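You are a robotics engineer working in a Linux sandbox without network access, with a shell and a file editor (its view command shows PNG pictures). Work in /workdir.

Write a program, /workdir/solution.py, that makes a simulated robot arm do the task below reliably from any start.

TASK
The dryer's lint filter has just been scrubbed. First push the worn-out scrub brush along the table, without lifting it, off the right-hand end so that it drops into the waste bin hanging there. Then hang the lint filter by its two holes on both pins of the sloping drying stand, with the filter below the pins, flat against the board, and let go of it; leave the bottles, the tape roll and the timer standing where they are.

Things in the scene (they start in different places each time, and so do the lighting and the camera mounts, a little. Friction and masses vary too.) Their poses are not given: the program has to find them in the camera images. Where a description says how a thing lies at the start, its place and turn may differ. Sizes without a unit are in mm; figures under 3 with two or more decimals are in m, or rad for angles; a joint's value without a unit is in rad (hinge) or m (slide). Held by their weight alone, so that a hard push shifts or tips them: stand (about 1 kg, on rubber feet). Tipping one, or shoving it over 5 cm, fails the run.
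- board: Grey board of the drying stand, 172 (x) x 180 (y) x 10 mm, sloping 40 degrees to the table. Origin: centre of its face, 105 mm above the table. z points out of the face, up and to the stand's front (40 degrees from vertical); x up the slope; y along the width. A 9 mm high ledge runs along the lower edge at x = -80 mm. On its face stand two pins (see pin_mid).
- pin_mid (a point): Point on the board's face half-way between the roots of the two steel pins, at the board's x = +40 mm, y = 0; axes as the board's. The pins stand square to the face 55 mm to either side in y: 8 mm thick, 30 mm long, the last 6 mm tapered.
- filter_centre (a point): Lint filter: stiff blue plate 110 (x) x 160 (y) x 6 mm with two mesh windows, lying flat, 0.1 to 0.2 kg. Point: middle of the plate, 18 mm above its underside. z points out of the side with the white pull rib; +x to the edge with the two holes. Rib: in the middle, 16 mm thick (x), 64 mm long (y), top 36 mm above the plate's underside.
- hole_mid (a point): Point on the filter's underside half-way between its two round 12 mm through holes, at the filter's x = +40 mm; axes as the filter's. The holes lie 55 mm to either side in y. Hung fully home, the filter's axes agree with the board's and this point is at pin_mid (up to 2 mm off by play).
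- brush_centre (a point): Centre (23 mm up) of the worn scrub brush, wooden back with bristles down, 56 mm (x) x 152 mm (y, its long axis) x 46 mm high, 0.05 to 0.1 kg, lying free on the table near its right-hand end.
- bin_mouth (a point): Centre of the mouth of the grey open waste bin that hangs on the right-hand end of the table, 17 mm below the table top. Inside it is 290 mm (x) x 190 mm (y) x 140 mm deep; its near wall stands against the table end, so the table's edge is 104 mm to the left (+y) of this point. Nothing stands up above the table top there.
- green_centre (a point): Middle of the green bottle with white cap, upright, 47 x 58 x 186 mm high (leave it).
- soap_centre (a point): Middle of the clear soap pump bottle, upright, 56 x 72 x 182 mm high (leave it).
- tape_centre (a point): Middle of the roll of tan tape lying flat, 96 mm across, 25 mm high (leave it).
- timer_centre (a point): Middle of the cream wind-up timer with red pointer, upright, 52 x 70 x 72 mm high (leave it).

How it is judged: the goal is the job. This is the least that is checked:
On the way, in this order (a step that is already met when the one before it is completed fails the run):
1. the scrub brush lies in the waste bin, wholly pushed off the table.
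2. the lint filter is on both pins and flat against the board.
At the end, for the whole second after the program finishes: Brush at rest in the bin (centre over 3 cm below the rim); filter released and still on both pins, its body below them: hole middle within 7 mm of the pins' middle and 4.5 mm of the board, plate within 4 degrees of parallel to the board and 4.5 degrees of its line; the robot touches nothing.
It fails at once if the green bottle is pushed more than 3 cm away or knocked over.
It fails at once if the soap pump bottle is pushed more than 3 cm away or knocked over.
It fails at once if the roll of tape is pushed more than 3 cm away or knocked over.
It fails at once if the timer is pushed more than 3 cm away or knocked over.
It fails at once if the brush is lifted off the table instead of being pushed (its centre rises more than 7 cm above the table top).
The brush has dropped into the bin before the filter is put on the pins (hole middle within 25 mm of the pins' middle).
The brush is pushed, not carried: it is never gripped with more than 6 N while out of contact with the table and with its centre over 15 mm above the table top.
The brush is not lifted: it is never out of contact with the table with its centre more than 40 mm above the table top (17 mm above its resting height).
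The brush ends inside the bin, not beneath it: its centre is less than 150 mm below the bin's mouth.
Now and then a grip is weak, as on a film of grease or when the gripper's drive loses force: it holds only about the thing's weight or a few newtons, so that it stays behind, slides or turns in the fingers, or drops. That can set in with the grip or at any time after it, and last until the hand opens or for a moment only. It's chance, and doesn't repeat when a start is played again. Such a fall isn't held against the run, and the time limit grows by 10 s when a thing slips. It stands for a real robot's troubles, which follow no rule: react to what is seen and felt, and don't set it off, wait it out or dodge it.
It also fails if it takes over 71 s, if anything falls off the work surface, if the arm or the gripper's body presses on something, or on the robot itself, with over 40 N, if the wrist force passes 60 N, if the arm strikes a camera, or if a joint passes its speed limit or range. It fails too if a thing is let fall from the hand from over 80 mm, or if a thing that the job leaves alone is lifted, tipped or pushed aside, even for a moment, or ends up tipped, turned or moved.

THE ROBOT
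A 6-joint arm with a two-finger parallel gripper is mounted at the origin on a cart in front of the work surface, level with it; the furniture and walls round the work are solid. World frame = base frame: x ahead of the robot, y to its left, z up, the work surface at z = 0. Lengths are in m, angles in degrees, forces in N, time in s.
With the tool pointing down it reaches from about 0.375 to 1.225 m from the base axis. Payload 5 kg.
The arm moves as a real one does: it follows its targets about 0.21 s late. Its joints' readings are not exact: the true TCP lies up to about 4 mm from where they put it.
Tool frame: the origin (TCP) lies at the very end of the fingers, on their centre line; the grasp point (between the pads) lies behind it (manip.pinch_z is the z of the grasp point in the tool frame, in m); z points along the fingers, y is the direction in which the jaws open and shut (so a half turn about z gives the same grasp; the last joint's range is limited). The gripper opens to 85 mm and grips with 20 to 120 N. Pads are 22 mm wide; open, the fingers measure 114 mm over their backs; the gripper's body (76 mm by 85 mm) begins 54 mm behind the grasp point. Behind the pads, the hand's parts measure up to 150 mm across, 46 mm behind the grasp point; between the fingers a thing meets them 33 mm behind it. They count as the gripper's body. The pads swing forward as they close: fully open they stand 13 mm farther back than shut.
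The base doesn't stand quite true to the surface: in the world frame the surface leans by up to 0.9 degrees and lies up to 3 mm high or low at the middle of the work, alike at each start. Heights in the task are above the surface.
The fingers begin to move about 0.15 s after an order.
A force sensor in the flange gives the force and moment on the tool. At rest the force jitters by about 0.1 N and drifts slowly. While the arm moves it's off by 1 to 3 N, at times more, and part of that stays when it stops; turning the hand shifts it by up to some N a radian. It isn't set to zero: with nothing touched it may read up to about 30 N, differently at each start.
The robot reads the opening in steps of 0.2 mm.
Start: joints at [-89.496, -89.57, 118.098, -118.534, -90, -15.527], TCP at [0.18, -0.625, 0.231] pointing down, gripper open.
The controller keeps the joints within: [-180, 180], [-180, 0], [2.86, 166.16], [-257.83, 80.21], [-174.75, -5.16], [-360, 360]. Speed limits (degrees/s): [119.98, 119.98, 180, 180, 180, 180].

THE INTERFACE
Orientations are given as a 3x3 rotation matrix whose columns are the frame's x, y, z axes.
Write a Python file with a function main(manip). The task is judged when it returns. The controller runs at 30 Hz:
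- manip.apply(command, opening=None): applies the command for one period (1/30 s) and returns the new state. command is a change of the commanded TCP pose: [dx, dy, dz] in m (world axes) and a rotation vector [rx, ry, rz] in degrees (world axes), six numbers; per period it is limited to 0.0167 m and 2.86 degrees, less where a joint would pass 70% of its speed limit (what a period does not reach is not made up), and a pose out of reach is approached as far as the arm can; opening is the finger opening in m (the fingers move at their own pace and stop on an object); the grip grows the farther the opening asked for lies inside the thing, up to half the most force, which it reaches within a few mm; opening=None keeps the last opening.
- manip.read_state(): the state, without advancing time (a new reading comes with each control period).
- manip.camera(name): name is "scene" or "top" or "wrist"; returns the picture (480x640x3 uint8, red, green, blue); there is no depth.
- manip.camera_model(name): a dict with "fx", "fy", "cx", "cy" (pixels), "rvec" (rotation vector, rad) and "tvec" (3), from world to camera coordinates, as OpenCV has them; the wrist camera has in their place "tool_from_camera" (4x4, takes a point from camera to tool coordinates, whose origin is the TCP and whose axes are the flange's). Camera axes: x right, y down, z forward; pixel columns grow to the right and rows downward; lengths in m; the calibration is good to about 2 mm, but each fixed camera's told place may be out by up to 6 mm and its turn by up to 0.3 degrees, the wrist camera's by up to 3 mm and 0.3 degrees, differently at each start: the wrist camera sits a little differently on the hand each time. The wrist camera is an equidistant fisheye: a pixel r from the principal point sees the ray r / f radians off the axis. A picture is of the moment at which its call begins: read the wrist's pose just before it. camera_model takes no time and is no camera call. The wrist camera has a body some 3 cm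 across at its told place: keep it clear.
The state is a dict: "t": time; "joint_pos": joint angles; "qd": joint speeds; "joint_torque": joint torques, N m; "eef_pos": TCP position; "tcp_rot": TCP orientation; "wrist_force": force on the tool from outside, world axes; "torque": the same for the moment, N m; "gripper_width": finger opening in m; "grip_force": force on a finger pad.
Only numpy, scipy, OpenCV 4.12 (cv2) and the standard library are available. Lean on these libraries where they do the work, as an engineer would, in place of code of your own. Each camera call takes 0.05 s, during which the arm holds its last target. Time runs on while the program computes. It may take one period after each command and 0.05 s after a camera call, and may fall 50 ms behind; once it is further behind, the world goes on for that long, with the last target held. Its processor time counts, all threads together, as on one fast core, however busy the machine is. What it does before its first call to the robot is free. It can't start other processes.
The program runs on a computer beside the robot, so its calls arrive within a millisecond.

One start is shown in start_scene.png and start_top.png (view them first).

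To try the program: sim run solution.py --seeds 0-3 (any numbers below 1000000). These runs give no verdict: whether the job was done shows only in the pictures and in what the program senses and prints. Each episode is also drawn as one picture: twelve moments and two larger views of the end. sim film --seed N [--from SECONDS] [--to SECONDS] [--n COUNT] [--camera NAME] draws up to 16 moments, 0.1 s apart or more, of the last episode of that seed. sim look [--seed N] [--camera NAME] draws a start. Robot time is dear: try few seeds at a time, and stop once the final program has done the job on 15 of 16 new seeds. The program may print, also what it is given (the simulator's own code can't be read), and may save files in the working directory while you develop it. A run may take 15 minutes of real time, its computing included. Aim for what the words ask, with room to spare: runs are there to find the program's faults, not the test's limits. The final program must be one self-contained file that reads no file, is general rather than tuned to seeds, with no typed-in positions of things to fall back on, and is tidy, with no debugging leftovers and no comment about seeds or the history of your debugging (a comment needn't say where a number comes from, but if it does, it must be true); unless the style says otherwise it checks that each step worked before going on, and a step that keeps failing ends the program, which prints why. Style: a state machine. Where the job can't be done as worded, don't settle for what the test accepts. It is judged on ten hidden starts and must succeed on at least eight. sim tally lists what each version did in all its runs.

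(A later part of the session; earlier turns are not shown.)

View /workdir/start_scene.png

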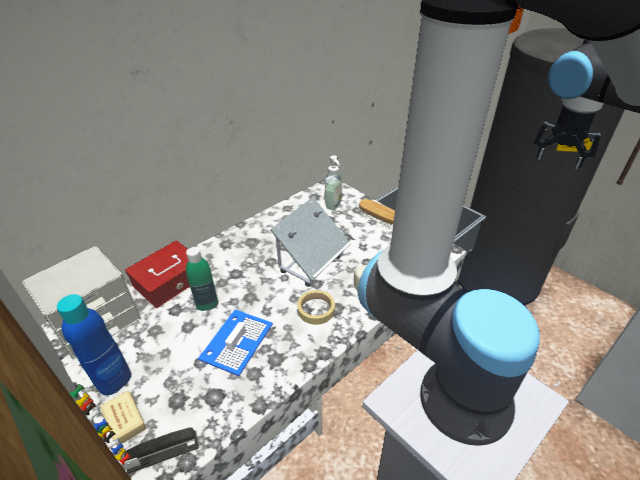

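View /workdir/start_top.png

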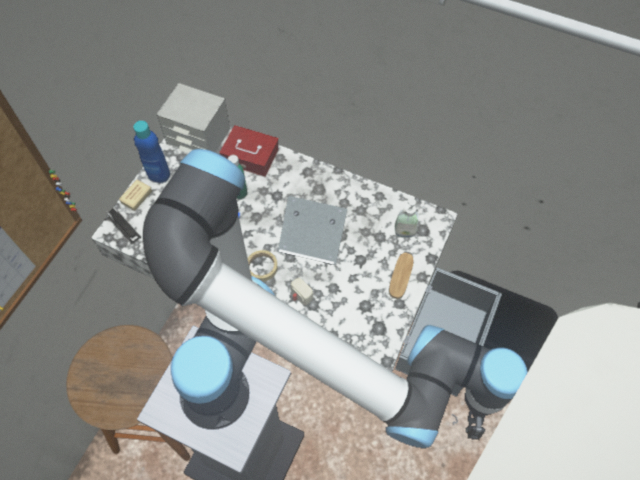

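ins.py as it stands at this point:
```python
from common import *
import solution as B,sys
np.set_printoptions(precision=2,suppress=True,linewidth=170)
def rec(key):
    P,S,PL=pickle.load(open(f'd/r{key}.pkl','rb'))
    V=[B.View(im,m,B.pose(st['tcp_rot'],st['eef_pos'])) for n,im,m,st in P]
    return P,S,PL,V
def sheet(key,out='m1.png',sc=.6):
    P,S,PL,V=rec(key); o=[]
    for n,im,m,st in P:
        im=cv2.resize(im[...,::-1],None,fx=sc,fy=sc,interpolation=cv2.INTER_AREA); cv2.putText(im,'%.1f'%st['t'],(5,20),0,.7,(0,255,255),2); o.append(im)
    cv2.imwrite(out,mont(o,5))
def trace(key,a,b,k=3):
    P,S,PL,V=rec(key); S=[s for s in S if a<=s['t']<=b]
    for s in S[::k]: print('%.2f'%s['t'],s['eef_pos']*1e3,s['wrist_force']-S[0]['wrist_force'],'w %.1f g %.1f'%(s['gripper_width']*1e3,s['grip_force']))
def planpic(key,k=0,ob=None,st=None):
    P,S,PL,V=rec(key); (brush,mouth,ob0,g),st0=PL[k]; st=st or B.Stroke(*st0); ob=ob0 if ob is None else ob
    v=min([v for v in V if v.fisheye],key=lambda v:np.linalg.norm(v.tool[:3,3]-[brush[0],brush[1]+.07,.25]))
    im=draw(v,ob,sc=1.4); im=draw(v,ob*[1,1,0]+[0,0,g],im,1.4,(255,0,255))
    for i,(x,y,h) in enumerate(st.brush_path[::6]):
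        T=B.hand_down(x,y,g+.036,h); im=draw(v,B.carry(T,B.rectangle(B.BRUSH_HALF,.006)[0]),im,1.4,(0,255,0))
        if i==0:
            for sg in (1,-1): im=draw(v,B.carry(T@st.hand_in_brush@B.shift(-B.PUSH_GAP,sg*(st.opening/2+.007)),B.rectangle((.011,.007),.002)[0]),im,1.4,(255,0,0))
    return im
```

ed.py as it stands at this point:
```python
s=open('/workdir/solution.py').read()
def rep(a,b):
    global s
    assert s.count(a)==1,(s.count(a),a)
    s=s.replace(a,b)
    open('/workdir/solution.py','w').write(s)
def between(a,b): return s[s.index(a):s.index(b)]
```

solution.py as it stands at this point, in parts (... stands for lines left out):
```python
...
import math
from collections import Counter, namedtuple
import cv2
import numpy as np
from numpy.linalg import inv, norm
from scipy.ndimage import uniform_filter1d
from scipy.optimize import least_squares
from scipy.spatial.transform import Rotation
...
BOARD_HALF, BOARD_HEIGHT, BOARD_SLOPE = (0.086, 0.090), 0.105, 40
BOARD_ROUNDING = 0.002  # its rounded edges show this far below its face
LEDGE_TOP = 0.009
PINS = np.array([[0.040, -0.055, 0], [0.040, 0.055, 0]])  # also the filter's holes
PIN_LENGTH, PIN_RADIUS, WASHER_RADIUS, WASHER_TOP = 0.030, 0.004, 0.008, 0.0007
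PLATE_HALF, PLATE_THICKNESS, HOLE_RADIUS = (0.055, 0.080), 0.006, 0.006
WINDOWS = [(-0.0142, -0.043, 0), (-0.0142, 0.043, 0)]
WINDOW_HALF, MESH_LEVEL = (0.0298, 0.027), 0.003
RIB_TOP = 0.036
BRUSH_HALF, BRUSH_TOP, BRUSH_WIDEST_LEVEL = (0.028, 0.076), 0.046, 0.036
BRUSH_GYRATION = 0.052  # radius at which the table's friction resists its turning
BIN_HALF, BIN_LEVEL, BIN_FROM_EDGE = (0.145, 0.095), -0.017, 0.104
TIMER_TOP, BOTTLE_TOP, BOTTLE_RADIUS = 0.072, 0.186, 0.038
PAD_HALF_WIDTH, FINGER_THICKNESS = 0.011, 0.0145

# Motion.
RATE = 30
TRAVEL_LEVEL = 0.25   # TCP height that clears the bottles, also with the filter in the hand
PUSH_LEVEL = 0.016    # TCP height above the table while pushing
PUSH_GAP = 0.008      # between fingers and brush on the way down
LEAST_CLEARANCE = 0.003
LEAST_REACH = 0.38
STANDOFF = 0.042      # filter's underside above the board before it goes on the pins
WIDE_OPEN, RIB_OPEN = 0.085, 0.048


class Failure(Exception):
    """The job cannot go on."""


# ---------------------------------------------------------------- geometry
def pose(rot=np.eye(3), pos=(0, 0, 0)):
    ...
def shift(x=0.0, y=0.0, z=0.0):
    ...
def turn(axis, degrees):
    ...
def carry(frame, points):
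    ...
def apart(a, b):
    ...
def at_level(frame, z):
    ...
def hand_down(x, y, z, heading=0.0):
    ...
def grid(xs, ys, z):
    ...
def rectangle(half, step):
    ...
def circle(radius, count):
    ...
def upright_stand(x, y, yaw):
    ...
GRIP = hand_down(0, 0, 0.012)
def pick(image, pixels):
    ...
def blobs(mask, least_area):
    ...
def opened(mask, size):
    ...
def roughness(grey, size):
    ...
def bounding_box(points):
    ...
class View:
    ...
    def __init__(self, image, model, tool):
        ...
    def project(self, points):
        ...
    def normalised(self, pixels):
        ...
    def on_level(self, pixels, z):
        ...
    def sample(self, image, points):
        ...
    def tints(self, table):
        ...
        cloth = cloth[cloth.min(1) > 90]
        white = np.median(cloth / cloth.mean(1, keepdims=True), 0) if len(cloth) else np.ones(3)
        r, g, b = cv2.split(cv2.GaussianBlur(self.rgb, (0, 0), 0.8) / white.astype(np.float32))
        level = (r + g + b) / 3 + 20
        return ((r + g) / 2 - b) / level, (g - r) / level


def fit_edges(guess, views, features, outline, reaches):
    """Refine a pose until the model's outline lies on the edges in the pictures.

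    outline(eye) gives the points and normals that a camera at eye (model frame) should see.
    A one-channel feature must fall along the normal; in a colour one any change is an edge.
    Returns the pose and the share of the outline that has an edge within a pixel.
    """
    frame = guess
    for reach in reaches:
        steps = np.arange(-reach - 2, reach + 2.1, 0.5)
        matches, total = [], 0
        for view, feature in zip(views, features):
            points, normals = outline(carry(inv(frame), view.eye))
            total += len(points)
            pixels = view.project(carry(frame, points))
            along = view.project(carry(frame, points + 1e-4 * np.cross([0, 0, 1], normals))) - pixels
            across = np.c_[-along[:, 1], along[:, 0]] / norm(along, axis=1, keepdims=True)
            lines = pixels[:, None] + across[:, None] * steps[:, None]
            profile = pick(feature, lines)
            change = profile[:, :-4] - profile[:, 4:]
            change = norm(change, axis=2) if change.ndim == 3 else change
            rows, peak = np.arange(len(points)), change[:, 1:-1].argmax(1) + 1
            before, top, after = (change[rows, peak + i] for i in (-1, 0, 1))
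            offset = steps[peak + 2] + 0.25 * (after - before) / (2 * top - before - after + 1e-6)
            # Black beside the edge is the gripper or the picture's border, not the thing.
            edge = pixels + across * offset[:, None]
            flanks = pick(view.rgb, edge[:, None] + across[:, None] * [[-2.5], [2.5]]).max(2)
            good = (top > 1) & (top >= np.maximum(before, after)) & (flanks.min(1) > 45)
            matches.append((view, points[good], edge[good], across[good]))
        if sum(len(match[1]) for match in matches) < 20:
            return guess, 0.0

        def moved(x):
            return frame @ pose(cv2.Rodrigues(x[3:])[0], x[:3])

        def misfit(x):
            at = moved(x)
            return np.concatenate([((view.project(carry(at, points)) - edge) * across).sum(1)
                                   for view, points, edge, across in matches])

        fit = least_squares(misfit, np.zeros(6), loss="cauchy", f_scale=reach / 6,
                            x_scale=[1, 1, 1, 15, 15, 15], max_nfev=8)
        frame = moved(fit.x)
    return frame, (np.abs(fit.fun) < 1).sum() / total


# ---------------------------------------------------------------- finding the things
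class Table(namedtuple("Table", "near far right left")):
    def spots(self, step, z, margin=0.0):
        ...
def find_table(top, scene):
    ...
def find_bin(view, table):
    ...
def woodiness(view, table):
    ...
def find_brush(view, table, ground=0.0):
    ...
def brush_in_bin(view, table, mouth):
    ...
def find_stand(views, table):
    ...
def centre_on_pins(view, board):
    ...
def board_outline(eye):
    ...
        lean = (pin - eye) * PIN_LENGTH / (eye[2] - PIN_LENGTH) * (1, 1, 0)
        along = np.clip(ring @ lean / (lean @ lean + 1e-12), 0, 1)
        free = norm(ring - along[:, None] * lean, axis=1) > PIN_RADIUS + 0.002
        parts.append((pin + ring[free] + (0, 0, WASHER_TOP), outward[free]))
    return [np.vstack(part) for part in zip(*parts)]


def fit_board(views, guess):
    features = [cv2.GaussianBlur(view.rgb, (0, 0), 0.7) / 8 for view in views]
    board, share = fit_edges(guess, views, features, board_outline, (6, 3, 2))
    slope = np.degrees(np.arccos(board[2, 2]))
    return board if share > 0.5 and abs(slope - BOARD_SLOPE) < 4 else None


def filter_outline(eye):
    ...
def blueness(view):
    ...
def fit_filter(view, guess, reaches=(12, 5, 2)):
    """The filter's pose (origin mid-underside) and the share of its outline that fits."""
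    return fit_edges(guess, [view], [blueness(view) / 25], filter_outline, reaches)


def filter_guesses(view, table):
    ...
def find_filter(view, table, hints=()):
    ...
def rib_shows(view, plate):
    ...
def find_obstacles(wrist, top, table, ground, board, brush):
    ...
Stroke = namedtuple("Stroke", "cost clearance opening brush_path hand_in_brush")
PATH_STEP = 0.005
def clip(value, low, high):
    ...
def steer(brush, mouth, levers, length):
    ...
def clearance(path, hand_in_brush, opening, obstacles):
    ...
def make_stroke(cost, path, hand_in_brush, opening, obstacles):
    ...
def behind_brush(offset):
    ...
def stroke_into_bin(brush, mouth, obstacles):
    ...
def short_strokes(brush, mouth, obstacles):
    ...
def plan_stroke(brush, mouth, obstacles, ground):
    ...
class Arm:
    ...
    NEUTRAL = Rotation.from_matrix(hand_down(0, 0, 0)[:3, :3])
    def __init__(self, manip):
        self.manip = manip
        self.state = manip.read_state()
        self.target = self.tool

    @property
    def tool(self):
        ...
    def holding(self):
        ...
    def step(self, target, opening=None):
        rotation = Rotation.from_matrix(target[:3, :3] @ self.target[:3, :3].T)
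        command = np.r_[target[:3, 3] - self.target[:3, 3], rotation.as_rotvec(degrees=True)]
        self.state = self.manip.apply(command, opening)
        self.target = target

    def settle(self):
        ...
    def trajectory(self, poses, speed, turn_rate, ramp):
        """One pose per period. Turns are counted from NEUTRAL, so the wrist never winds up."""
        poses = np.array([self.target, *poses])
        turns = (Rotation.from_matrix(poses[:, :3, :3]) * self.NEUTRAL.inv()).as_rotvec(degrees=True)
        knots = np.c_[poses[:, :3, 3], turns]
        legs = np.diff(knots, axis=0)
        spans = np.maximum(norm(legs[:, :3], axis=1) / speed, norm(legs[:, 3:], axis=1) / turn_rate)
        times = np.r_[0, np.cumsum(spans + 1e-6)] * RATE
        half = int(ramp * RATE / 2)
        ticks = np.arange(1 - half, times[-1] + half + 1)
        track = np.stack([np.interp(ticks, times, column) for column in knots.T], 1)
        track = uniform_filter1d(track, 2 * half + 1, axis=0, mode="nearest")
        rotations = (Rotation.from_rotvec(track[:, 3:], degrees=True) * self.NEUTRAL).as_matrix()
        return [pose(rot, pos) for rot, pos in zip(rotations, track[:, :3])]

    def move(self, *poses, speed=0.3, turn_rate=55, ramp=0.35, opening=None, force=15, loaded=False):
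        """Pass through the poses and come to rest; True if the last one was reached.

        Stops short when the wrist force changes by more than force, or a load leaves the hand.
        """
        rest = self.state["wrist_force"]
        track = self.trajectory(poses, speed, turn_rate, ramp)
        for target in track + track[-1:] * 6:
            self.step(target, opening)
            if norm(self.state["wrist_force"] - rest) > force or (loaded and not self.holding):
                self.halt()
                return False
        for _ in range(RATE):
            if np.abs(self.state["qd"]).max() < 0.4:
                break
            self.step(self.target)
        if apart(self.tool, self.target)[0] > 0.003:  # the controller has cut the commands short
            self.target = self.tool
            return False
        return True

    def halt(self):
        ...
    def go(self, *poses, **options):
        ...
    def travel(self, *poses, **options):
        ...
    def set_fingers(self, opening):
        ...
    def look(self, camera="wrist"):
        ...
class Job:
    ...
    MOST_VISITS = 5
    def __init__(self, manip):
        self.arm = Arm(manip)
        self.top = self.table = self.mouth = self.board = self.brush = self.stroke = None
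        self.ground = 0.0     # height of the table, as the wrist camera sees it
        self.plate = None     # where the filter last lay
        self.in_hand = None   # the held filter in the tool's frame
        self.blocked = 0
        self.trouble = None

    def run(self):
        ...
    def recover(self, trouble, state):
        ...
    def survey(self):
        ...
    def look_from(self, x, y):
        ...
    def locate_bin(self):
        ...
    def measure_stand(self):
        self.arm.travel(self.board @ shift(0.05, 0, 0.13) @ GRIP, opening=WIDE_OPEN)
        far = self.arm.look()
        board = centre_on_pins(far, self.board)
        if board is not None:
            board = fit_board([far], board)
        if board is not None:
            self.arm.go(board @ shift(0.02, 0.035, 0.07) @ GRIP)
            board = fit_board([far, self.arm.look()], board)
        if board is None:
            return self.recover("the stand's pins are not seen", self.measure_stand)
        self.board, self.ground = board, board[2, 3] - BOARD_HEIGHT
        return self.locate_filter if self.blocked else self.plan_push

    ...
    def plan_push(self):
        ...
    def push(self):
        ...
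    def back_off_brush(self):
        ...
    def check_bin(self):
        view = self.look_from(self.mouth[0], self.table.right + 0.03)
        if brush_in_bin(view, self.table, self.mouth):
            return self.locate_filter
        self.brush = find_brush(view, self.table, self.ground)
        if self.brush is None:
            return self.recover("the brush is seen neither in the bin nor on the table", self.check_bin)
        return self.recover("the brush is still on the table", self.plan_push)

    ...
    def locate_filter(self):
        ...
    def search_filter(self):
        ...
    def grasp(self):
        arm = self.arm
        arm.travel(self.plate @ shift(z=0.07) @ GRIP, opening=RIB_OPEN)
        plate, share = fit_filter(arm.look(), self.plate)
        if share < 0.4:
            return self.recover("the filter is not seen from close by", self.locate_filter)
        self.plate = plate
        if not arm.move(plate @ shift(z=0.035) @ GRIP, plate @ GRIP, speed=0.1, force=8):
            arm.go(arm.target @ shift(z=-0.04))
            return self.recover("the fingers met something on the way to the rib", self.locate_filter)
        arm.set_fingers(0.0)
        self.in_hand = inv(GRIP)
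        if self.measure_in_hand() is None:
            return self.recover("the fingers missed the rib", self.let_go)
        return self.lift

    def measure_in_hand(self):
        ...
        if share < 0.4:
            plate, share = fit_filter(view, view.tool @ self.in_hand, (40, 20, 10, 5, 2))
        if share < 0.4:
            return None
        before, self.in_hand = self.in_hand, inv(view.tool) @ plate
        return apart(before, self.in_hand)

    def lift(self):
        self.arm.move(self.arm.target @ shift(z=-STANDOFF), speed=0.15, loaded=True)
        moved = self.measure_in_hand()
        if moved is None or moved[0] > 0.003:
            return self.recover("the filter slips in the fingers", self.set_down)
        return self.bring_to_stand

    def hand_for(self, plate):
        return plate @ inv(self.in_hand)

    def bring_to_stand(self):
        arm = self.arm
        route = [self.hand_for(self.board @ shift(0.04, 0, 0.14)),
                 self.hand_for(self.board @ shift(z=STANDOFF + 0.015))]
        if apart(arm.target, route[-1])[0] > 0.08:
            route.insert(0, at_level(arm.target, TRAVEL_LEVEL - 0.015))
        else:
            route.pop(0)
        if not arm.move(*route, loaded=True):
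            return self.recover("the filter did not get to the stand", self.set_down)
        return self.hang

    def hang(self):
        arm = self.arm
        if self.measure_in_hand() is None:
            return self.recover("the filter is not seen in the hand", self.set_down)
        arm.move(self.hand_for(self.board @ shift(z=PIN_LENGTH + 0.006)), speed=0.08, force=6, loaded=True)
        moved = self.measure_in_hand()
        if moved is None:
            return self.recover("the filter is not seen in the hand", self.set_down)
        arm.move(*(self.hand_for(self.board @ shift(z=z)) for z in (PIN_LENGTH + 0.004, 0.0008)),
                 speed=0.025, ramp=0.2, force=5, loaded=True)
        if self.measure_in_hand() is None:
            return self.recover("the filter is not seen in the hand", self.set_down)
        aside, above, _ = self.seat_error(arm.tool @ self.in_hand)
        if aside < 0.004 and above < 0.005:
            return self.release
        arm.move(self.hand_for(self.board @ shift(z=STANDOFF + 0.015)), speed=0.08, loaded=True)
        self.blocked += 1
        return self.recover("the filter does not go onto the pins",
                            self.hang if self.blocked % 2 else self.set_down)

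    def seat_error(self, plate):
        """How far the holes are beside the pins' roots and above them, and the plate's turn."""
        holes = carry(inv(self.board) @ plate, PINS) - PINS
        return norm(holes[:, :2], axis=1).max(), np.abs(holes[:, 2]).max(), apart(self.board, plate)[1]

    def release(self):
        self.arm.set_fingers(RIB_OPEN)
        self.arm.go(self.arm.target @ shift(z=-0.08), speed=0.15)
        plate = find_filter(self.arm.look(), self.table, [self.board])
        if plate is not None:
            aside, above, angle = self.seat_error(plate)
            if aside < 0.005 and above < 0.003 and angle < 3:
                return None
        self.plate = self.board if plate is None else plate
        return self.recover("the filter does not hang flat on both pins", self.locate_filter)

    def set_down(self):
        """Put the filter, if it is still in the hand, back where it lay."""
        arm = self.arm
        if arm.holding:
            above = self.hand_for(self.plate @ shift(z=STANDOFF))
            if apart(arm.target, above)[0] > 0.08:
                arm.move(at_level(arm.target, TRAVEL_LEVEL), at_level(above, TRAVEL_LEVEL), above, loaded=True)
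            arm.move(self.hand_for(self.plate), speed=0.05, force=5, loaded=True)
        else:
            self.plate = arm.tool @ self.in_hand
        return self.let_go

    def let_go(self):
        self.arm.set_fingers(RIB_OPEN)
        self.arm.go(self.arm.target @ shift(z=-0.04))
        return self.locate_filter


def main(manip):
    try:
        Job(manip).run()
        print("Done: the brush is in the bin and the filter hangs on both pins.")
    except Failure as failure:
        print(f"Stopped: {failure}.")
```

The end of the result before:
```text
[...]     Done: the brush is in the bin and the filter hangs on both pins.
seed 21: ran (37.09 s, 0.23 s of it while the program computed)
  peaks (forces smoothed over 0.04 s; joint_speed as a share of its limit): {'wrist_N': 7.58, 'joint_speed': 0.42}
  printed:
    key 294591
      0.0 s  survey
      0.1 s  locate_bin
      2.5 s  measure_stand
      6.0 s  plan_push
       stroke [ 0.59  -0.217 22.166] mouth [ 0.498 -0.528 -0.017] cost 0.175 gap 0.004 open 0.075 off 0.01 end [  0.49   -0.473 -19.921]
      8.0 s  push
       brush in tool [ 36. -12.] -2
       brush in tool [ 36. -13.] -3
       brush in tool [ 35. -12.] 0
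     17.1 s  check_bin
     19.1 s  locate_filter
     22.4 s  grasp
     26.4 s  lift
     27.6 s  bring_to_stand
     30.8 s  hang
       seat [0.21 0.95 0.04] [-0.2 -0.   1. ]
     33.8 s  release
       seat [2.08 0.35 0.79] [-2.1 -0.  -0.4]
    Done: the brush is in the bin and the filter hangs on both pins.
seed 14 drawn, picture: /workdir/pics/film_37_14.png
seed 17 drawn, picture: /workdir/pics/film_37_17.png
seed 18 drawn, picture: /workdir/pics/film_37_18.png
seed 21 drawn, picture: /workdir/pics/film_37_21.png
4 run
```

```bash
cd /workdir; cat >> ins.py <<'E'
def desc(T): return np.r_[T[:3,3]*1000,B.Rotation.from_matrix(T[:3,:3]).as_euler('ZYX',degrees=True)].round(2)
def diffs(keys):
    o=[]
    for key in keys:
        P,S,PL,V=rec(key)
        for n,sl,sc in (('top',(slice(150,340),slice(230,470)),1.6),('scene',(slice(150,340),slice(130,370)),1.6)):
            I=[p[1] for p in P if p[0]==n]; a,b=I[0][sl].astype('f'),I[-1][sl].astype('f'); b*=np.median(a/(b+1))
            o.append(cv2.resize(np.clip(128+(b-a)*2+(a-128)*.25,0,255).astype('u1')[...,::-1],None,fx=sc,fy=sc))
    cv2.imwrite('m2.png',mont(o,4))
E
python3 - <<'E'
from ins import *
diffs([255741,251997,257869,294591])
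o=[]
for key in (255741,251997,257869,294591,266547,266819,261624):
    P,S,PL,V=rec(key)
    tb=B.find_table(V[0],V[1]); b0=B.centre_on_pins(V[3],B.find_stand(V[:2],tb)); b1=B.fit_board([V[3]],b0); b=B.fit_board(V[3:5],b1)
    w=[v for v in V if v.fisheye][-1]; f=B.find_filter(w,tb,[b])
    print(key,desc(b1),desc(b),desc(B.fit_board(V[3:5],b)),desc(f),B.fit_filter(w,f,(2,))[1])
    if key==255741:
        for v in V[3:5]+[w]: o.append(draw(v,B.carry(b,B.board_outline(B.carry(B.inv(b),v.eye))[0]),sc=2)[:760,350:1150])
        o.append(draw(w,B.carry(f,B.filter_outline(B.carry(B.inv(f),w.eye))[0]),sc=2)[:760,350:1150])
cv2.imwrite('m1.png',mont(o,2))
trace(255741,33.6,35.3,2); trace(255741,51,52.7,2)
E
```

View /workdir/m1.png

View /workdir/m2.png

```text
255741 [639.68 -11.46 103.01  12.49 -36.02   1.7 ] [639.8  -11.41 102.39  12.46 -37.17   1.09] [639.81 -11.41 102.37  12.46 -37.2    1.08] [638.85 -12.09 100.55  12.42 -39.77  -0.11] 0.7708333333333334
251997 [586.15 -74.09 104.02  -0.89 -40.09  -0.19] [586.42 -74.2  103.44  -0.86 -39.82   0.05] [586.42 -74.2  103.44  -0.85 -39.78   0.06] [584.94 -74.37 102.31  -0.91 -39.7    0.14] 0.7395833333333334
257869 [593.46 -25.32 102.95 -14.46 -40.02  -0.04] [593.47 -25.38 102.41 -14.38 -39.84   0.08] [593.47 -25.38 102.41 -14.38 -39.84   0.08] [591.75 -25.07 101.49 -14.43 -39.96  -0.05] 0.765625
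294591 [670.41 -47.21 102.63 -13.99 -38.81  -0.91] [670.95 -47.33 101.92 -13.94 -39.18  -0.41] [670.96 -47.33 101.92 -13.94 -39.18  -0.41] [669.63 -47.04 100.31 -13.94 -39.94  -0.19] 0.6822916666666666
266547 [665.24 -75.89 103.86  -9.14 -38.41  -0.81] [666.14 -76.09 102.65  -9.1  -39.43  -0.24] [666.12 -76.07 102.67  -9.11 -39.38  -0.27] [664.66 -75.6  101.29  -9.14 -39.68  -0.01] 0.765625
266819 [647.39 -46.78 102.18 -16.43 -39.95  -0.45] [647.79 -46.85 101.23 -16.42 -40.01  -0.03] [647.79 -46.85 101.23 -16.42 -40.02  -0.03] [646.6  -46.58 100.3  -16.37 -40.21  -0.07] 0.7552083333333334
261624 [652.18  -3.61 101.05 -11.77 -39.76   0.18] [651.94  -3.45 100.9  -11.74 -39.95   0.16] [651.93  -3.44 100.94 -11.75 -39.81   0.15] [650.97  -3.59 100.03 -11.54 -40.03  -0.19] 0.7604166666666666
33.60 [433.23 255.07   7.07] [0. 0. 0.] w 48.1 g 0.0
33.67 [433.25 255.08   7.04] [-0.36 -0.44  0.09] w 46.6 g 0.0
33.73 [433.24 255.07   7.02] [-0.08 -0.32 -0.1 ] w 37.2 g 0.0
33.80 [433.24 255.08   7.01] [-0.33 -0.46  0.04] w 27.2 g 0.0
33.87 [433.24 255.06   7.  ] [ 1.74 -7.08  1.22] w 17.1 g 0.9
33.93 [433.48 255.14   7.18] [ 0.27 -0.05  4.62] w 14.8 g 59.4
34.00 [433.5  255.14   7.18] [-0.25 -0.02  4.06] w 14.8 g 59.4
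34.17 [433.35 255.11   7.09] [-0.13 -0.15 -0.21] w 15.9 g 11.1
34.23 [433.19 255.07   7.22] [-0.25 -0.26 -0.56] w 15.9 g 3.8
34.30 [433.14 255.06   8.17] [-0.35  0.45 -1.09] w 15.9 g 3.4
34.37 [433.08 255.09  10.3 ] [ 0.26 -0.11 -0.75] w 15.9 g 3.1
34.43 [433.08 255.15  13.92] [ 0.59 -0.11 -0.79] w 15.9 g 2.6
34.50 [433.13 255.19  19.  ] [-0.14 -0.07 -0.57] w 15.9 g 2.0
34.57 [433.22 255.27  25.12] [ 0.57 -0.62 -0.95] w 15.9 g 3.0
34.63 [433.31 255.35  31.45] [ 0.02 -0.02 -0.3 ] w 15.5 g 2.8
34.70 [433.41 255.42  37.19] [ 0.03 -0.59 -0.14] w 5.0 g 0.0
34.77 [433.47 255.49  41.59] [ 0.03 -0.56  1.63] w 0.0 g 0.0
34.83 [433.75 255.57  41.98] [ 0.24  0.15 -0.18] w 0.0 g 0.0
34.90 [433.53 255.48  40.33] [ 0.07  0.05 -0.06] w 0.0 g 0.0
34.97 [433.42 255.44  38.99] [-0.15 -0.12 -0.08] w 0.0 g 0.0
35.03 [433.37 255.43  38.16] [-0.12  0.27  0.07] w 0.0 g 0.0
35.10 [433.38 255.43  37.7 ] [-0.01  0.    0.05] w 0.0 g 0.0
35.17 [433.38 255.43  37.45] [-0.3  -0.15  0.23] w 0.0 g 0.0
35.23 [433.4  255.43  37.33] [-0.2  -0.24  0.23] w 0.0 g 0.0
35.30 [433.4  255.44  37.26] [ 0.02 -0.26  0.05] w 0.0 g 0.0
51.02 [622.67 -15.7  127.55] [0. 0. 0.] w 14.8 g 58.8
51.08 [623.65 -15.45 126.23] [0.11 0.7  0.24] w 14.8 g 58.8
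51.15 [624.63 -15.2  124.91] [0.39 0.45 0.13] w 14.8 g 58.9
51.22 [625.6  -14.96 123.58] [-0.18  0.46  0.63] w 14.8 g 58.8
51.28 [626.57 -14.71 122.25] [0.28 0.36 0.55] w 14.8 g 58.9
51.35 [627.55 -14.47 120.92] [0.41 0.24 0.05] w 14.8 g 58.8
51.42 [628.53 -14.21 119.6 ] [-0.23 -0.01  0.28] w 14.8 g 58.9
51.48 [629.51 -13.96 118.28] [ 0.43 -0.04  0.02] w 14.8 g 58.9
51.55 [630.45 -13.74 116.98] [ 0.38  0.19 -0.2 ] w 14.8 g 58.9
51.62 [631.29 -13.51 115.82] [-0.51 -0.08  0.85] w 14.8 g 59.0
51.68 [632.01 -13.38 115.02] [-4.    0.39  4.81] w 14.8 g 59.7
51.75 [632.58 -13.34 114.61] [-3.95  0.15  6.25] w 14.8 g 59.9
51.82 [632.63 -13.39 114.65] [-3.8   0.14  6.22] w 14.8 g 59.8
51.88 [632.4  -13.42 114.79] [-3.85 -0.03  5.01] w 14.8 g 59.8
51.95 [632.23 -13.42 114.91] [-3.52 -0.29  4.03] w 14.8 g 59.7
52.07 [632.07 -13.43 115.01] [-3.55 -0.46  3.87] w 14.8 g 59.6
52.13 [632.01 -13.43 115.01] [-3.51 -0.42  4.06] w 14.8 g 59.6
52.20 [632.   -13.43 115.03] [0.08 0.1  1.13] w 16.3 g 0.3
52.27 [631.96 -13.36 114.95] [0.47 0.28 1.83] w 25.7 g 0.0
52.33 [631.99 -13.36 114.99] [0.27 0.24 1.69] w 35.7 g 0.0
52.40 [631.99 -13.35 115.  ] [0.62 0.22 1.93] w 45.6 g 0.0
52.47 [632.01 -13.36 115.01] [ 0.24 -0.08  1.81] w 48.1 g 0.0
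52.53 [632.   -13.36 115.  ] [0.11 0.02 1.97] w 48.1 g 0.0
52.60 [631.99 -13.36 115.  ] [0.35 0.1  1.91] w 48.1 g 0.0
52.67 [631.83 -13.39 115.17] [0.32 0.52 1.85] w 48.1 g 0.0
```

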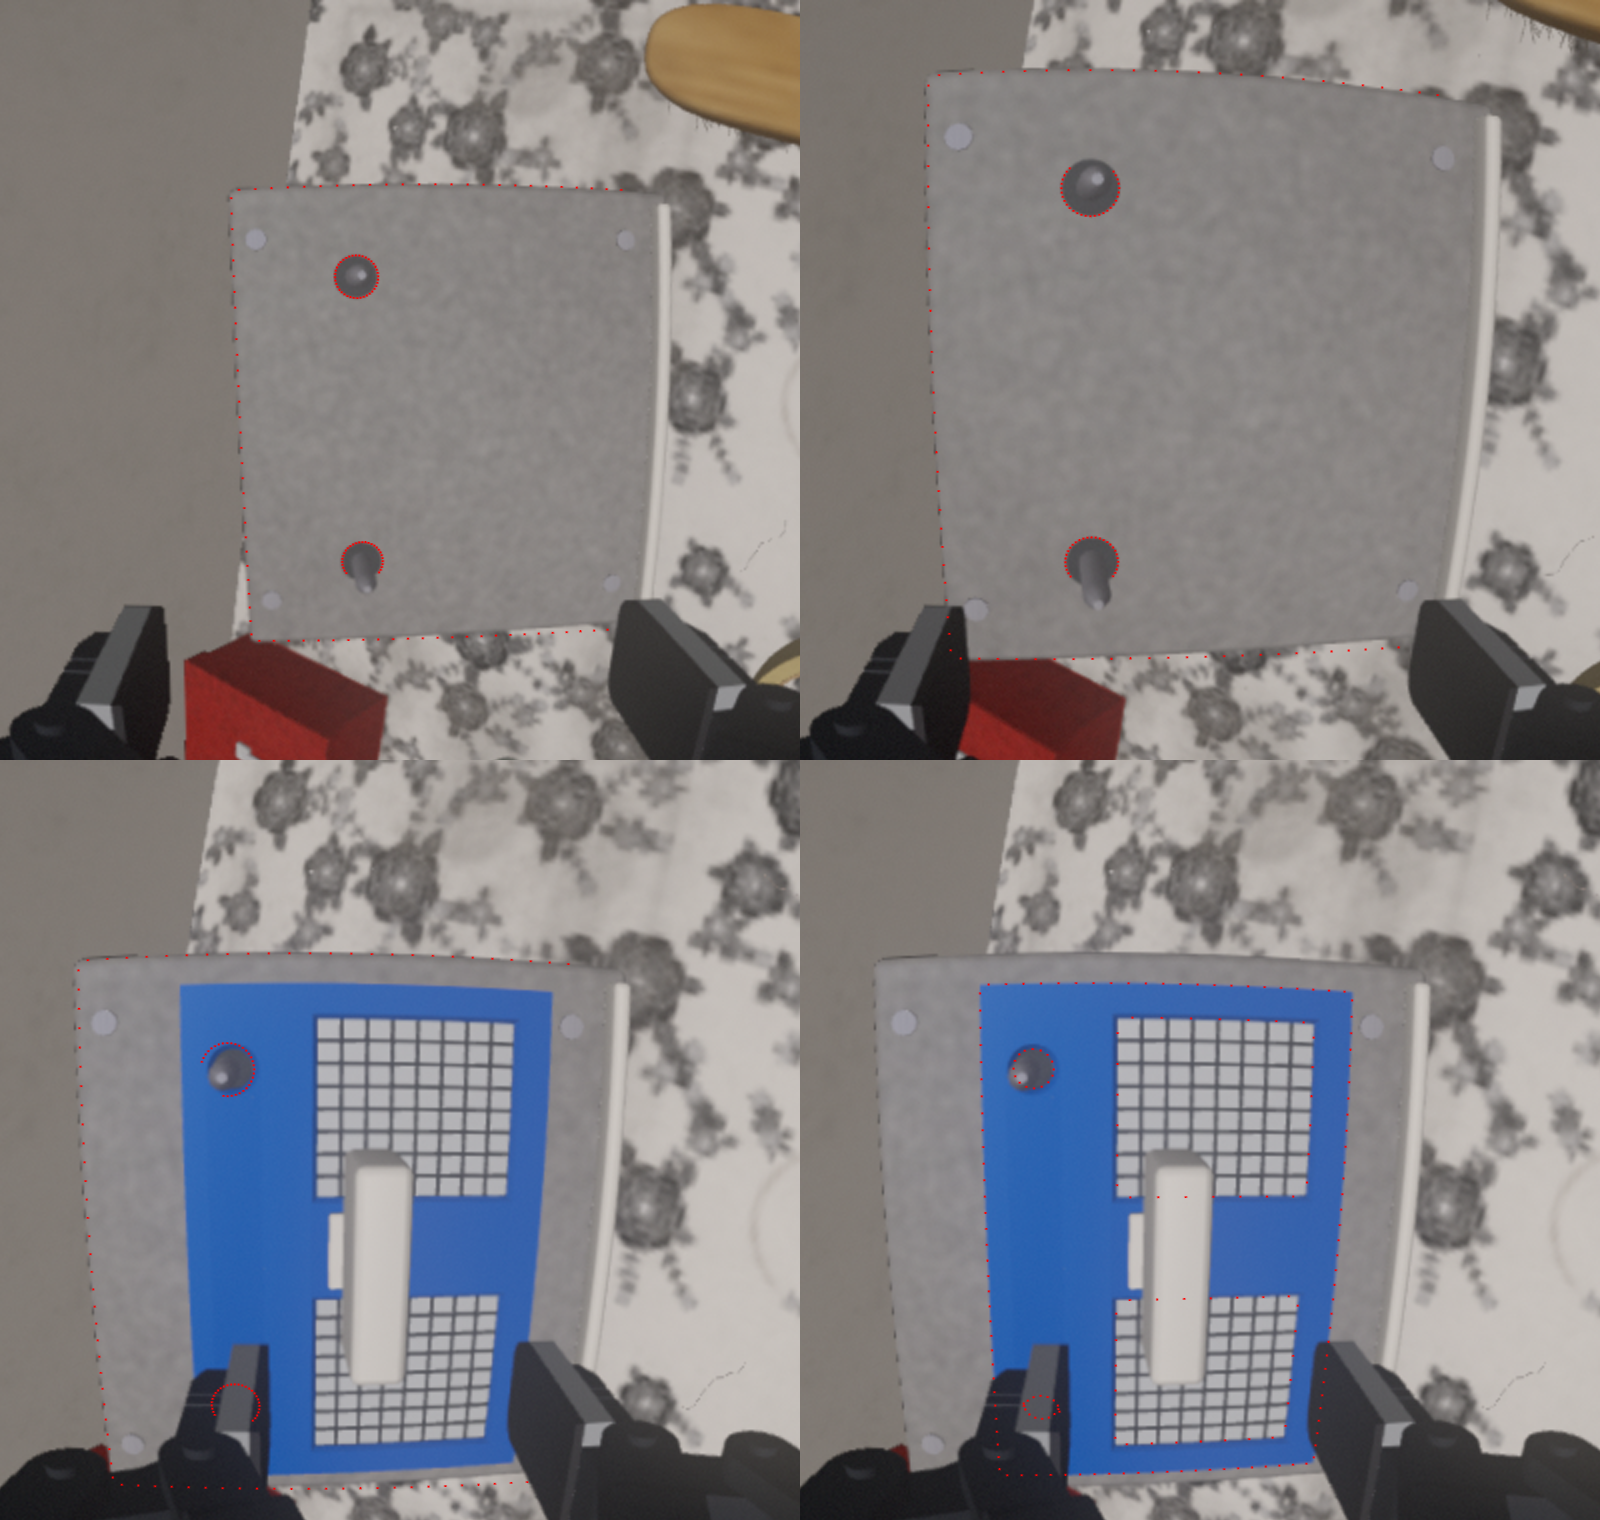

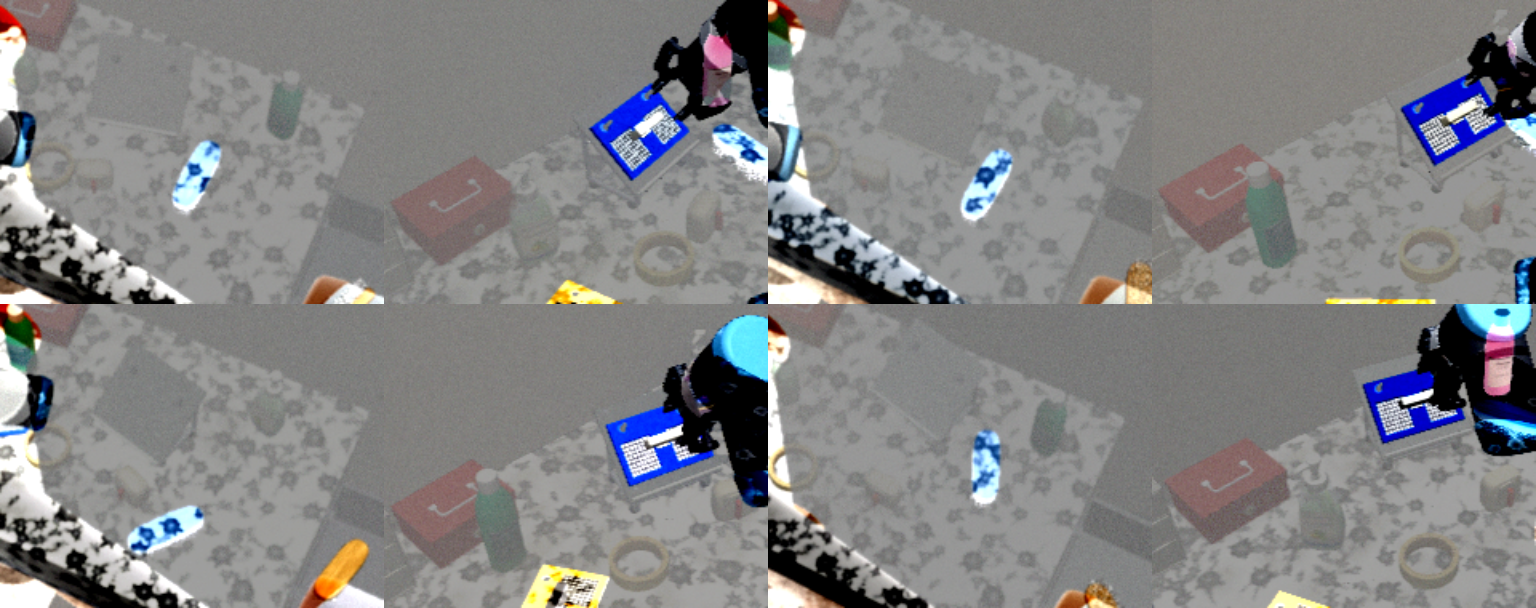

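```bash
cd /workdir; python3 - <<'E'
from ed import *
rep("def fit_edges(guess, views, features, outline, reaches):","def fit_edges(guess, views, features, outline, reaches, turn_axes):")
rep('''    Returns the pose and''','''    The pose may shift freely and turn about the world's turn_axes (rows).
    Returns the pose and''')
rep("            return frame @ pose(cv2.Rodrigues(x[3:])[0], x[:3])","            return pose(cv2.Rodrigues(x[3:] @ turn_axes)[0] @ frame[:3, :3], frame[:3, 3] + x[:3])")
rep('''np.zeros(6), loss="cauchy", f_scale=reach / 6,
                            x_scale=[1, 1, 1, 15, 15, 15], max_nfev=8)''','''np.zeros(3 + len(turn_axes)), loss="cauchy", f_scale=reach / 6,
                            x_scale=[1] * 3 + [15] * len(turn_axes), max_nfev=8)''')
rep('''board_outline, (6, 3, 2))
    slope = np.degrees(np.arccos(board[2, 2]))
    return board if share > 0.5 and abs(slope - BOARD_SLOPE) < 4 else None''','''board_outline, (6, 3, 2), np.eye(3)[2:])
    return board if share > 0.5 and abs(board[2, 3] - BOARD_HEIGHT) < 0.02 else None''')
rep("def fit_board(views, guess):\n",'def fit_board(views, guess):\n    """The exact pose of the upright stand\'s board, or None."""\n')
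rep("filter_outline, reaches)","filter_outline, reaches, np.eye(3))")
rep('''        self.target = self.tool

    @property''','''        self.target = self.tool
        self.turn = np.zeros(3)  # rotation vector from NEUTRAL to the target

    @property''')
rep('''        self.target = target

''','''        self.target, self.turn = target, self.turn_to(target, self.turn)

    def turn_to(self, target, previous):
        """Rotation vector from NEUTRAL; near a half turn it keeps to the side of the previous one."""
        vector = (Rotation.from_matrix(target[:3, :3]) * self.NEUTRAL.inv()).as_rotvec(degrees=True)
        if norm(vector) > 150 and vector @ previous < 0 and norm(previous) > 90:
            vector *= 1 - 360 / norm(vector)
        return vector

''')
rep('''        poses = np.array([self.target, *poses])
        turns = (Rotation.from_matrix(poses[:, :3, :3]) * self.NEUTRAL.inv()).as_rotvec(degrees=True)
        knots = np.c_[poses[:, :3, 3], turns]
''','''        knots = [np.r_[self.target[:3, 3], self.turn]]
        for target in poses:
            knots.append(np.r_[target[:3, 3], self.turn_to(target, knots[-1][3:])])
        knots = np.array(knots)
''')
rep("self.turn = np.zeros(3)  # rotation vector from NEUTRAL to the target","self.turn = self.turn_to(self.target, np.zeros(3))")
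import ed
rep(ed.s[ed.s.index("    def lift(self)"):ed.s.index("def main(manip)")],'''    def lift(self):
        self.arm.move(self.arm.target @ shift(z=-LIFT), speed=0.15, loaded=True)
        moved = self.measure_in_hand()
        if moved is None or moved[0] > 0.002 or self.arm.state["grip_force"] < FIRM_GRIP:
            return self.recover("the grip does not hold the filter", self.set_down)
        return self.bring_to_stand

    def hand_for(self, plate):
        return plate @ inv(self.in_hand)

    def carry_to(self, goal, over):
        """Take the filter to a hand pose: directly if it is close by, else high up and by way of over."""
        distance, angle = apart(self.arm.target, goal)
        route = [at_level(self.arm.target, CARRY_LEVEL), over] if distance > 0.06 or angle > 15 else []
        return self.arm.move(*route, goal, loaded=True)

    def bring_to_stand(self):
        if not self.carry_to(self.hand_for(self.board @ shift(z=STANDOFF)),
                             self.hand_for(self.board @ shift(0.04, 0, 0.14))):
            return self.recover("the filter did not get to the stand", self.set_down)
        return self.hang

    def hang(self):
        """Line the holes up just above the pins' tips, then slide the filter down them."""
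        arm = self.arm
        for heights, speed in [([PIN_LENGTH + 0.006], 0.08), ([PIN_LENGTH + 0.004, 0.0008], 0.025)]:
            if self.measure_in_hand() is None:
                break
            arm.move(*(self.hand_for(self.board @ shift(z=z)) for z in heights),
                     speed=speed, ramp=0.2, force=5, loaded=True)
        if self.measure_in_hand() is None:
            return self.recover("the filter is not seen in the hand", self.set_down)
        aside, above, _ = self.seat_error(arm.tool @ self.in_hand)
        if aside < 0.004 and above < 0.006:
            return self.release
        arm.move(self.hand_for(self.board @ shift(z=STANDOFF)), speed=0.08, loaded=True)
        self.misses += 1
        return self.recover("the filter does not go onto the pins", self.hang if self.misses < 2 else self.set_down)

    def seat_error(self, plate):
        """How far the holes are beside the pins' roots and above them, and the plate's turn."""
        holes = carry(inv(self.board) @ plate, PINS) - PINS
        return norm(holes[:, :2], axis=1).max(), np.abs(holes[:, 2]).max(), apart(self.board, plate)[1]

    def set_down(self):
        """Put the filter, if it is still in the hand, back where it lay."""
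        if self.arm.holding:
            above = self.hand_for(self.plate @ shift(z=LIFT))
            self.carry_to(above, at_level(above, CARRY_LEVEL))
        if self.arm.holding:
            self.arm.move(self.hand_for(self.plate), speed=0.05, force=5, loaded=True)
        return self.release

    def release(self):
        self.plate = self.arm.tool @ self.in_hand
        self.arm.set_fingers(RIB_OPEN)
        self.arm.go(self.arm.target @ shift(z=-0.07), speed=0.2)
        return self.inspect

    def inspect(self):
        plate = find_filter(self.arm.look(), self.table, [self.plate])
        if plate is not None:
            self.plate = plate
            aside, above, angle = self.seat_error(plate)
            if aside < 0.005 and above < 0.003 and angle < 3:
                return None
        if self.misses >= 2:
            self.misses = 0
            return self.recover("the stand may have shifted", self.measure_stand)
        return self.recover("the filter does not hang on the pins", self.locate_filter)


''')
rep("self.let_go)","self.release)")
rep("        self.blocked = 0\n","        self.brush_binned = False\n        self.misses = 0       # failed tries at the pins since the stand was measured\n")
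rep("self.locate_filter if self.blocked else","self.locate_filter if self.brush_binned else")
rep('''        if brush_in_bin(view, self.table, self.mouth):
            return''','''        self.brush_binned = brush_in_bin(view, self.table, self.mouth)
        if self.brush_binned:
            return''')
rep("TRAVEL_LEVEL = 0.25   # TCP height that clears the bottles, also with the filter in the hand","TRAVEL_LEVEL = 0.25   # TCP height that clears the bottles\nCARRY_LEVEL = 0.235   # TCP height at which the held filter clears them")
rep("STANDOFF = 0.042      #","LIFT = 0.04           # first lift of the filter, after which the grip is checked\nSTANDOFF = 0.057      #")
rep("WIDE_OPEN, RIB_OPEN = 0.085, 0.048","WIDE_OPEN, RIB_OPEN = 0.085, 0.048\nFIRM_GRIP = 20        # N")
E
python3 - <<'E'
from ins import *
for key in (255741,251997,257869,294591,266547,266819,261624):
    P,S,PL,V=rec(key)
    tb=B.find_table(V[0],V[1]); b0=B.centre_on_pins(V[3],B.find_stand(V[:2],tb)); b1=B.fit_board([V[3]],b0); b=B.fit_board(V[3:5],b1)
    w=[v for v in V if v.fisheye][-1]; f=B.find_filter(w,tb,[b])
    sh=lambda vs,b:B.fit_edges(b,vs,[cv2.GaussianBlur(view.rgb, (0, 0), 0.7) / 8 for view in vs],B.board_outline,(2,),np.eye(3)[2:])[1].round(2)
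    print(key,desc(b1),desc(b),desc(B.inv(b)@f),sh(V[3:4],b1),sh(V[3:5],b))
E
cat > drop_tail.py <<'E'

_bs=Job.bring_to_stand; DROP={}
def bring_to_stand(self):
    DROP.setdefault('t',self.arm.state['t']+DELAY[int(abs(self.arm.manip.camera_model('top')['tvec'][0])*1e6)]); return _bs(self)
Job.bring_to_stand=bring_to_stand
_ap=Rec.apply
def ap(s,c,o=None):
    t=s.m.read_state()['t']-DROP.get('t',1e9)
    if 0<t<.3: o=.019
    elif .3<=t<.4: o=0.
    return _ap(s,c,o)
Rec.apply=ap
E
cat > drop.sh <<'E'
(cat solution.py rec_tail.py drop_tail.py; echo "DELAY=$2") > dev_drop.py; sim run dev_drop.py --seeds $1 | tee -a devlog.txt
E
sh drop.sh 5,6,9 "{261658:1.3,287657:1.9,268744:2.6}"
```

```text
255741 [639.86 -11.07 102.78  12.45 -39.97  -1.68] [639.84 -11.03 102.27  12.5  -39.97  -1.68] [-2.03 -0.81 -0.55 -0.05  0.18  1.51] 0.73 0.71
251997 [586.24 -74.12 103.92  -0.9  -40.     0.  ] [586.45 -74.19 103.4   -0.85 -40.     0.  ] [-1.85 -0.2   0.13 -0.03  0.31  0.11] 0.8 0.81
257869 [593.48 -25.34 102.92 -14.45 -40.     0.  ] [593.48 -25.36 102.41 -14.38 -40.     0.  ] [-1.93 -0.13  0.41 -0.05  0.04 -0.09] 0.87 0.85
294591 [670.9  -47.5  101.9  -13.96 -40.     0.  ] [671.18 -47.46 101.54 -13.93 -40.     0.  ] [-2.02  0.03  0.09 -0.01  0.06 -0.19] 0.91 0.86
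266547 [666.29 -76.01 102.49  -9.15 -40.     0.  ] [666.33 -76.21 102.33  -9.1  -40.     0.  ] [-2.    0.34  0.31 -0.03  0.33 -0.04] 0.82 0.85
266819 [648.32 -47.35 100.99 -16.42 -39.97   1.68] [648.19 -47.28 100.82 -16.44 -39.97   1.68] [-1.65  0.24  0.66  0.05 -0.18 -1.71] 0.9 0.8
261624 [651.19  -3.1  102.33 -11.88 -39.97  -1.68] [651.77  -2.63 101.16 -12.05 -39.97  -1.68] [-1.17 -1.09 -0.53  0.39 -0.06  1.83] 0.82 0.76
seed 5: stopped at 71.00 s: out of time (71.0 s, 0.27 s of it while the program computed)
  peaks (forces smoothed over 0.04 s; joint_speed as a share of its limit): {'wrist_N': 9.58, 'joint_speed': 0.45}
  printed:
    key 261658
      0.0 s  survey
      0.1 s  locate_bin
      2.5 s  measure_stand
      5.9 s  plan_push
       stroke [ 0.438 -0.294 22.62 ] mouth [ 0.466 -0.52  -0.017] cost 0.000 gap 0.073 open 0.075 off 0.0 end [ 0.469 -0.466  7.972]
      7.9 s  push
       brush in tool [36. -0.] 0
     14.6 s  check_bin
     16.4 s  locate_filter
     19.5 s  grasp
       inhand [0.0011 0.4214] [-1.1 -0.  -0.2] [-0.1 -0.4 -0.2] 58.8
     23.6 s  lift
     24.8 s  bring_to_stand
             the filter did not get to the stand
     27.5 s  set_down
     27.5 s  release
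     29.2 s  inspect
       seat [200.04  68.13  44.83] [-134.5  130.3  -31.1]
             the filter does not hang on the pins
     29.2 s  locate_filter
     30.6 s  grasp
       inhand [0.0011 0.9274] [-1.   0.   0.2] [-0.4 -0.8 -0.1] 58.5
     34.6 s  lift
     35.8 s  bring_to_stand
     38.5 s  hang
       seat [0.22 1.44 0.51] [-0.2  0.   1.1]
     41.4 s  release
     43.2 s  inspect
       seat [ 84.44 106.55  41.09] [-71.4  -1.9 -76.9]
             the filter does not hang on the pins
     43.2 s  locate_filter
     45.2 s  grasp
       inhand [0.0016 0.4665] [-1.5  0.2 -0.5] [-0.1  0.4 -0.2] 59.4
     48.9 s  lift
     50.0 s  bring_to_stand
     52.6 s  hang
       seat [0.17 0.91 0.55] [-0.1  0.   0.9]
     55.6 s  release
     57.3 s  inspect
       seat [ 81.95 108.14  41.2 ] [-69.3  -1.5 -78.6]
             the filter does not hang on the pins
     57.3 s  locate_filter
     59.3 s  grasp
       inhand [0.0015 0.4605] [-1.4  0.2 -0.5] [-0.1  0.4 -0.2] 59.6
     62.9 s  lift
     64.1 s  bring_to_stand
     66.7 s  hang
       seat [0.23 1.36 0.41] [-0.2  0.1  1.1]
     69.6 s  release
seed 6: ran (36.13 s, 0.19 s of it while the program computed)
  peaks (forces smoothed over 0.04 s; joint_speed as a share of its limit): {'wrist_N': 9.82, 'joint_speed': 0.41}
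  printed:
    key 287657
      0.0 s  survey
      0.1 s  locate_bin
      2.5 s  measure_stand
      5.8 s  plan_push
       stroke [ 0.427 -0.276 -3.013] mouth [ 0.52  -0.526 -0.017] cost 0.024 gap 0.013 open 0.075 off 0.0 end [ 0.528 -0.469 21.46 ]
      7.7 s  push
       brush in tool [36.  3.] 4
       brush in tool [33.  1.] 0
     15.4 s  check_bin
     17.5 s  locate_filter
     20.5 s  grasp
       inhand [0.0014 0.0966] [-1.4 -0.1 -0.2] [-0.  -0.1 -0.1] 59.3
     24.9 s  lift
     26.1 s  bring_to_stand
             the filter did not get to the stand
     29.4 s  set_down
     29.4 s  release
     31.3 s  inspect
       seat [281.47  64.47 160.44] [-174.3    9.    47.2]
             the filter does not hang on the pins
     31.3 s  locate_filter
             the filter lies with its rib out of reach
     32.9 s  locate_filter
             the filter lies with its rib out of reach
     33.5 s  locate_filter
             the filter lies with its rib out of reach
     34.1 s  locate_filter
             the filter lies with its rib out of reach
    Stopped: locate_filter keeps failing: the filter lies with its rib out of reach.
seed 9: ran (48.36 s, 0.19 s of it while the program computed)
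  peaks (forces smoothed over 0.04 s; joint_speed as a share of its limit): {'wrist_N': 12.47, 'joint_speed': 0.47}
  printed:
    key 268744
      0.0 s  survey
      0.1 s  locate_bin
      2.5 s  measure_stand
      6.5 s  plan_push
       stroke [ 0.389 -0.195 27.759] mouth [ 0.504 -0.518 -0.017] cost 0.000 gap 0.028 open 0.075 off 0.0 end [ 0.511 -0.462 17.272]
      8.4 s  push
       brush in tool [33.  0.] -1
       brush in tool [33.  0.] 0
       brush in tool [33. -0.] 0
     17.7 s  check_bin
     19.7 s  locate_filter
     23.0 s  grasp
       inhand [0.0017 0.2176] [-1.7  0.2 -0.4] [-0.1  0.1 -0.1] 60.7
     27.6 s  lift
     28.7 s  bring_to_stand
     32.1 s  hang
       inhand None [-1.7  0.2 -0.5] [-0.1  0.2 -0.1] 0.0
       inhand None [-1.7  0.2 -0.5] [-0.1  0.2 -0.1] 0.0
             the filter is not seen in the hand
     32.1 s  set_down
     32.1 s  release
     34.0 s  inspect
       seat [19.21  1.18  9.21] [-9.8  7.9  0.9]
             the filter does not hang on the pins
     34.0 s  locate_filter
     35.9 s  grasp
       inhand [0.002  0.3461] [-1.8  0.4 -0.8] [-0.   0.3 -0. ] 60.4
     39.9 s  lift
     41.1 s  bring_to_stand
     42.2 s  hang
       seat [0.27 1.03 0.2 ] [-0.2 -0.1  0.9]
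     45.2 s  release
     47.0 s  inspect
       seat [2.57 1.03 0.55] [-2.5 -0.3  1. ]
    Done: the brush is in the bin and the filter hangs on both pins.
seed 5 drawn, picture: /workdir/pics/film_40_5.png
seed 6 drawn, picture: /workdir/pics/film_40_6.png
seed 9 drawn, picture: /workdir/pics/film_40_9.png
3 run
```

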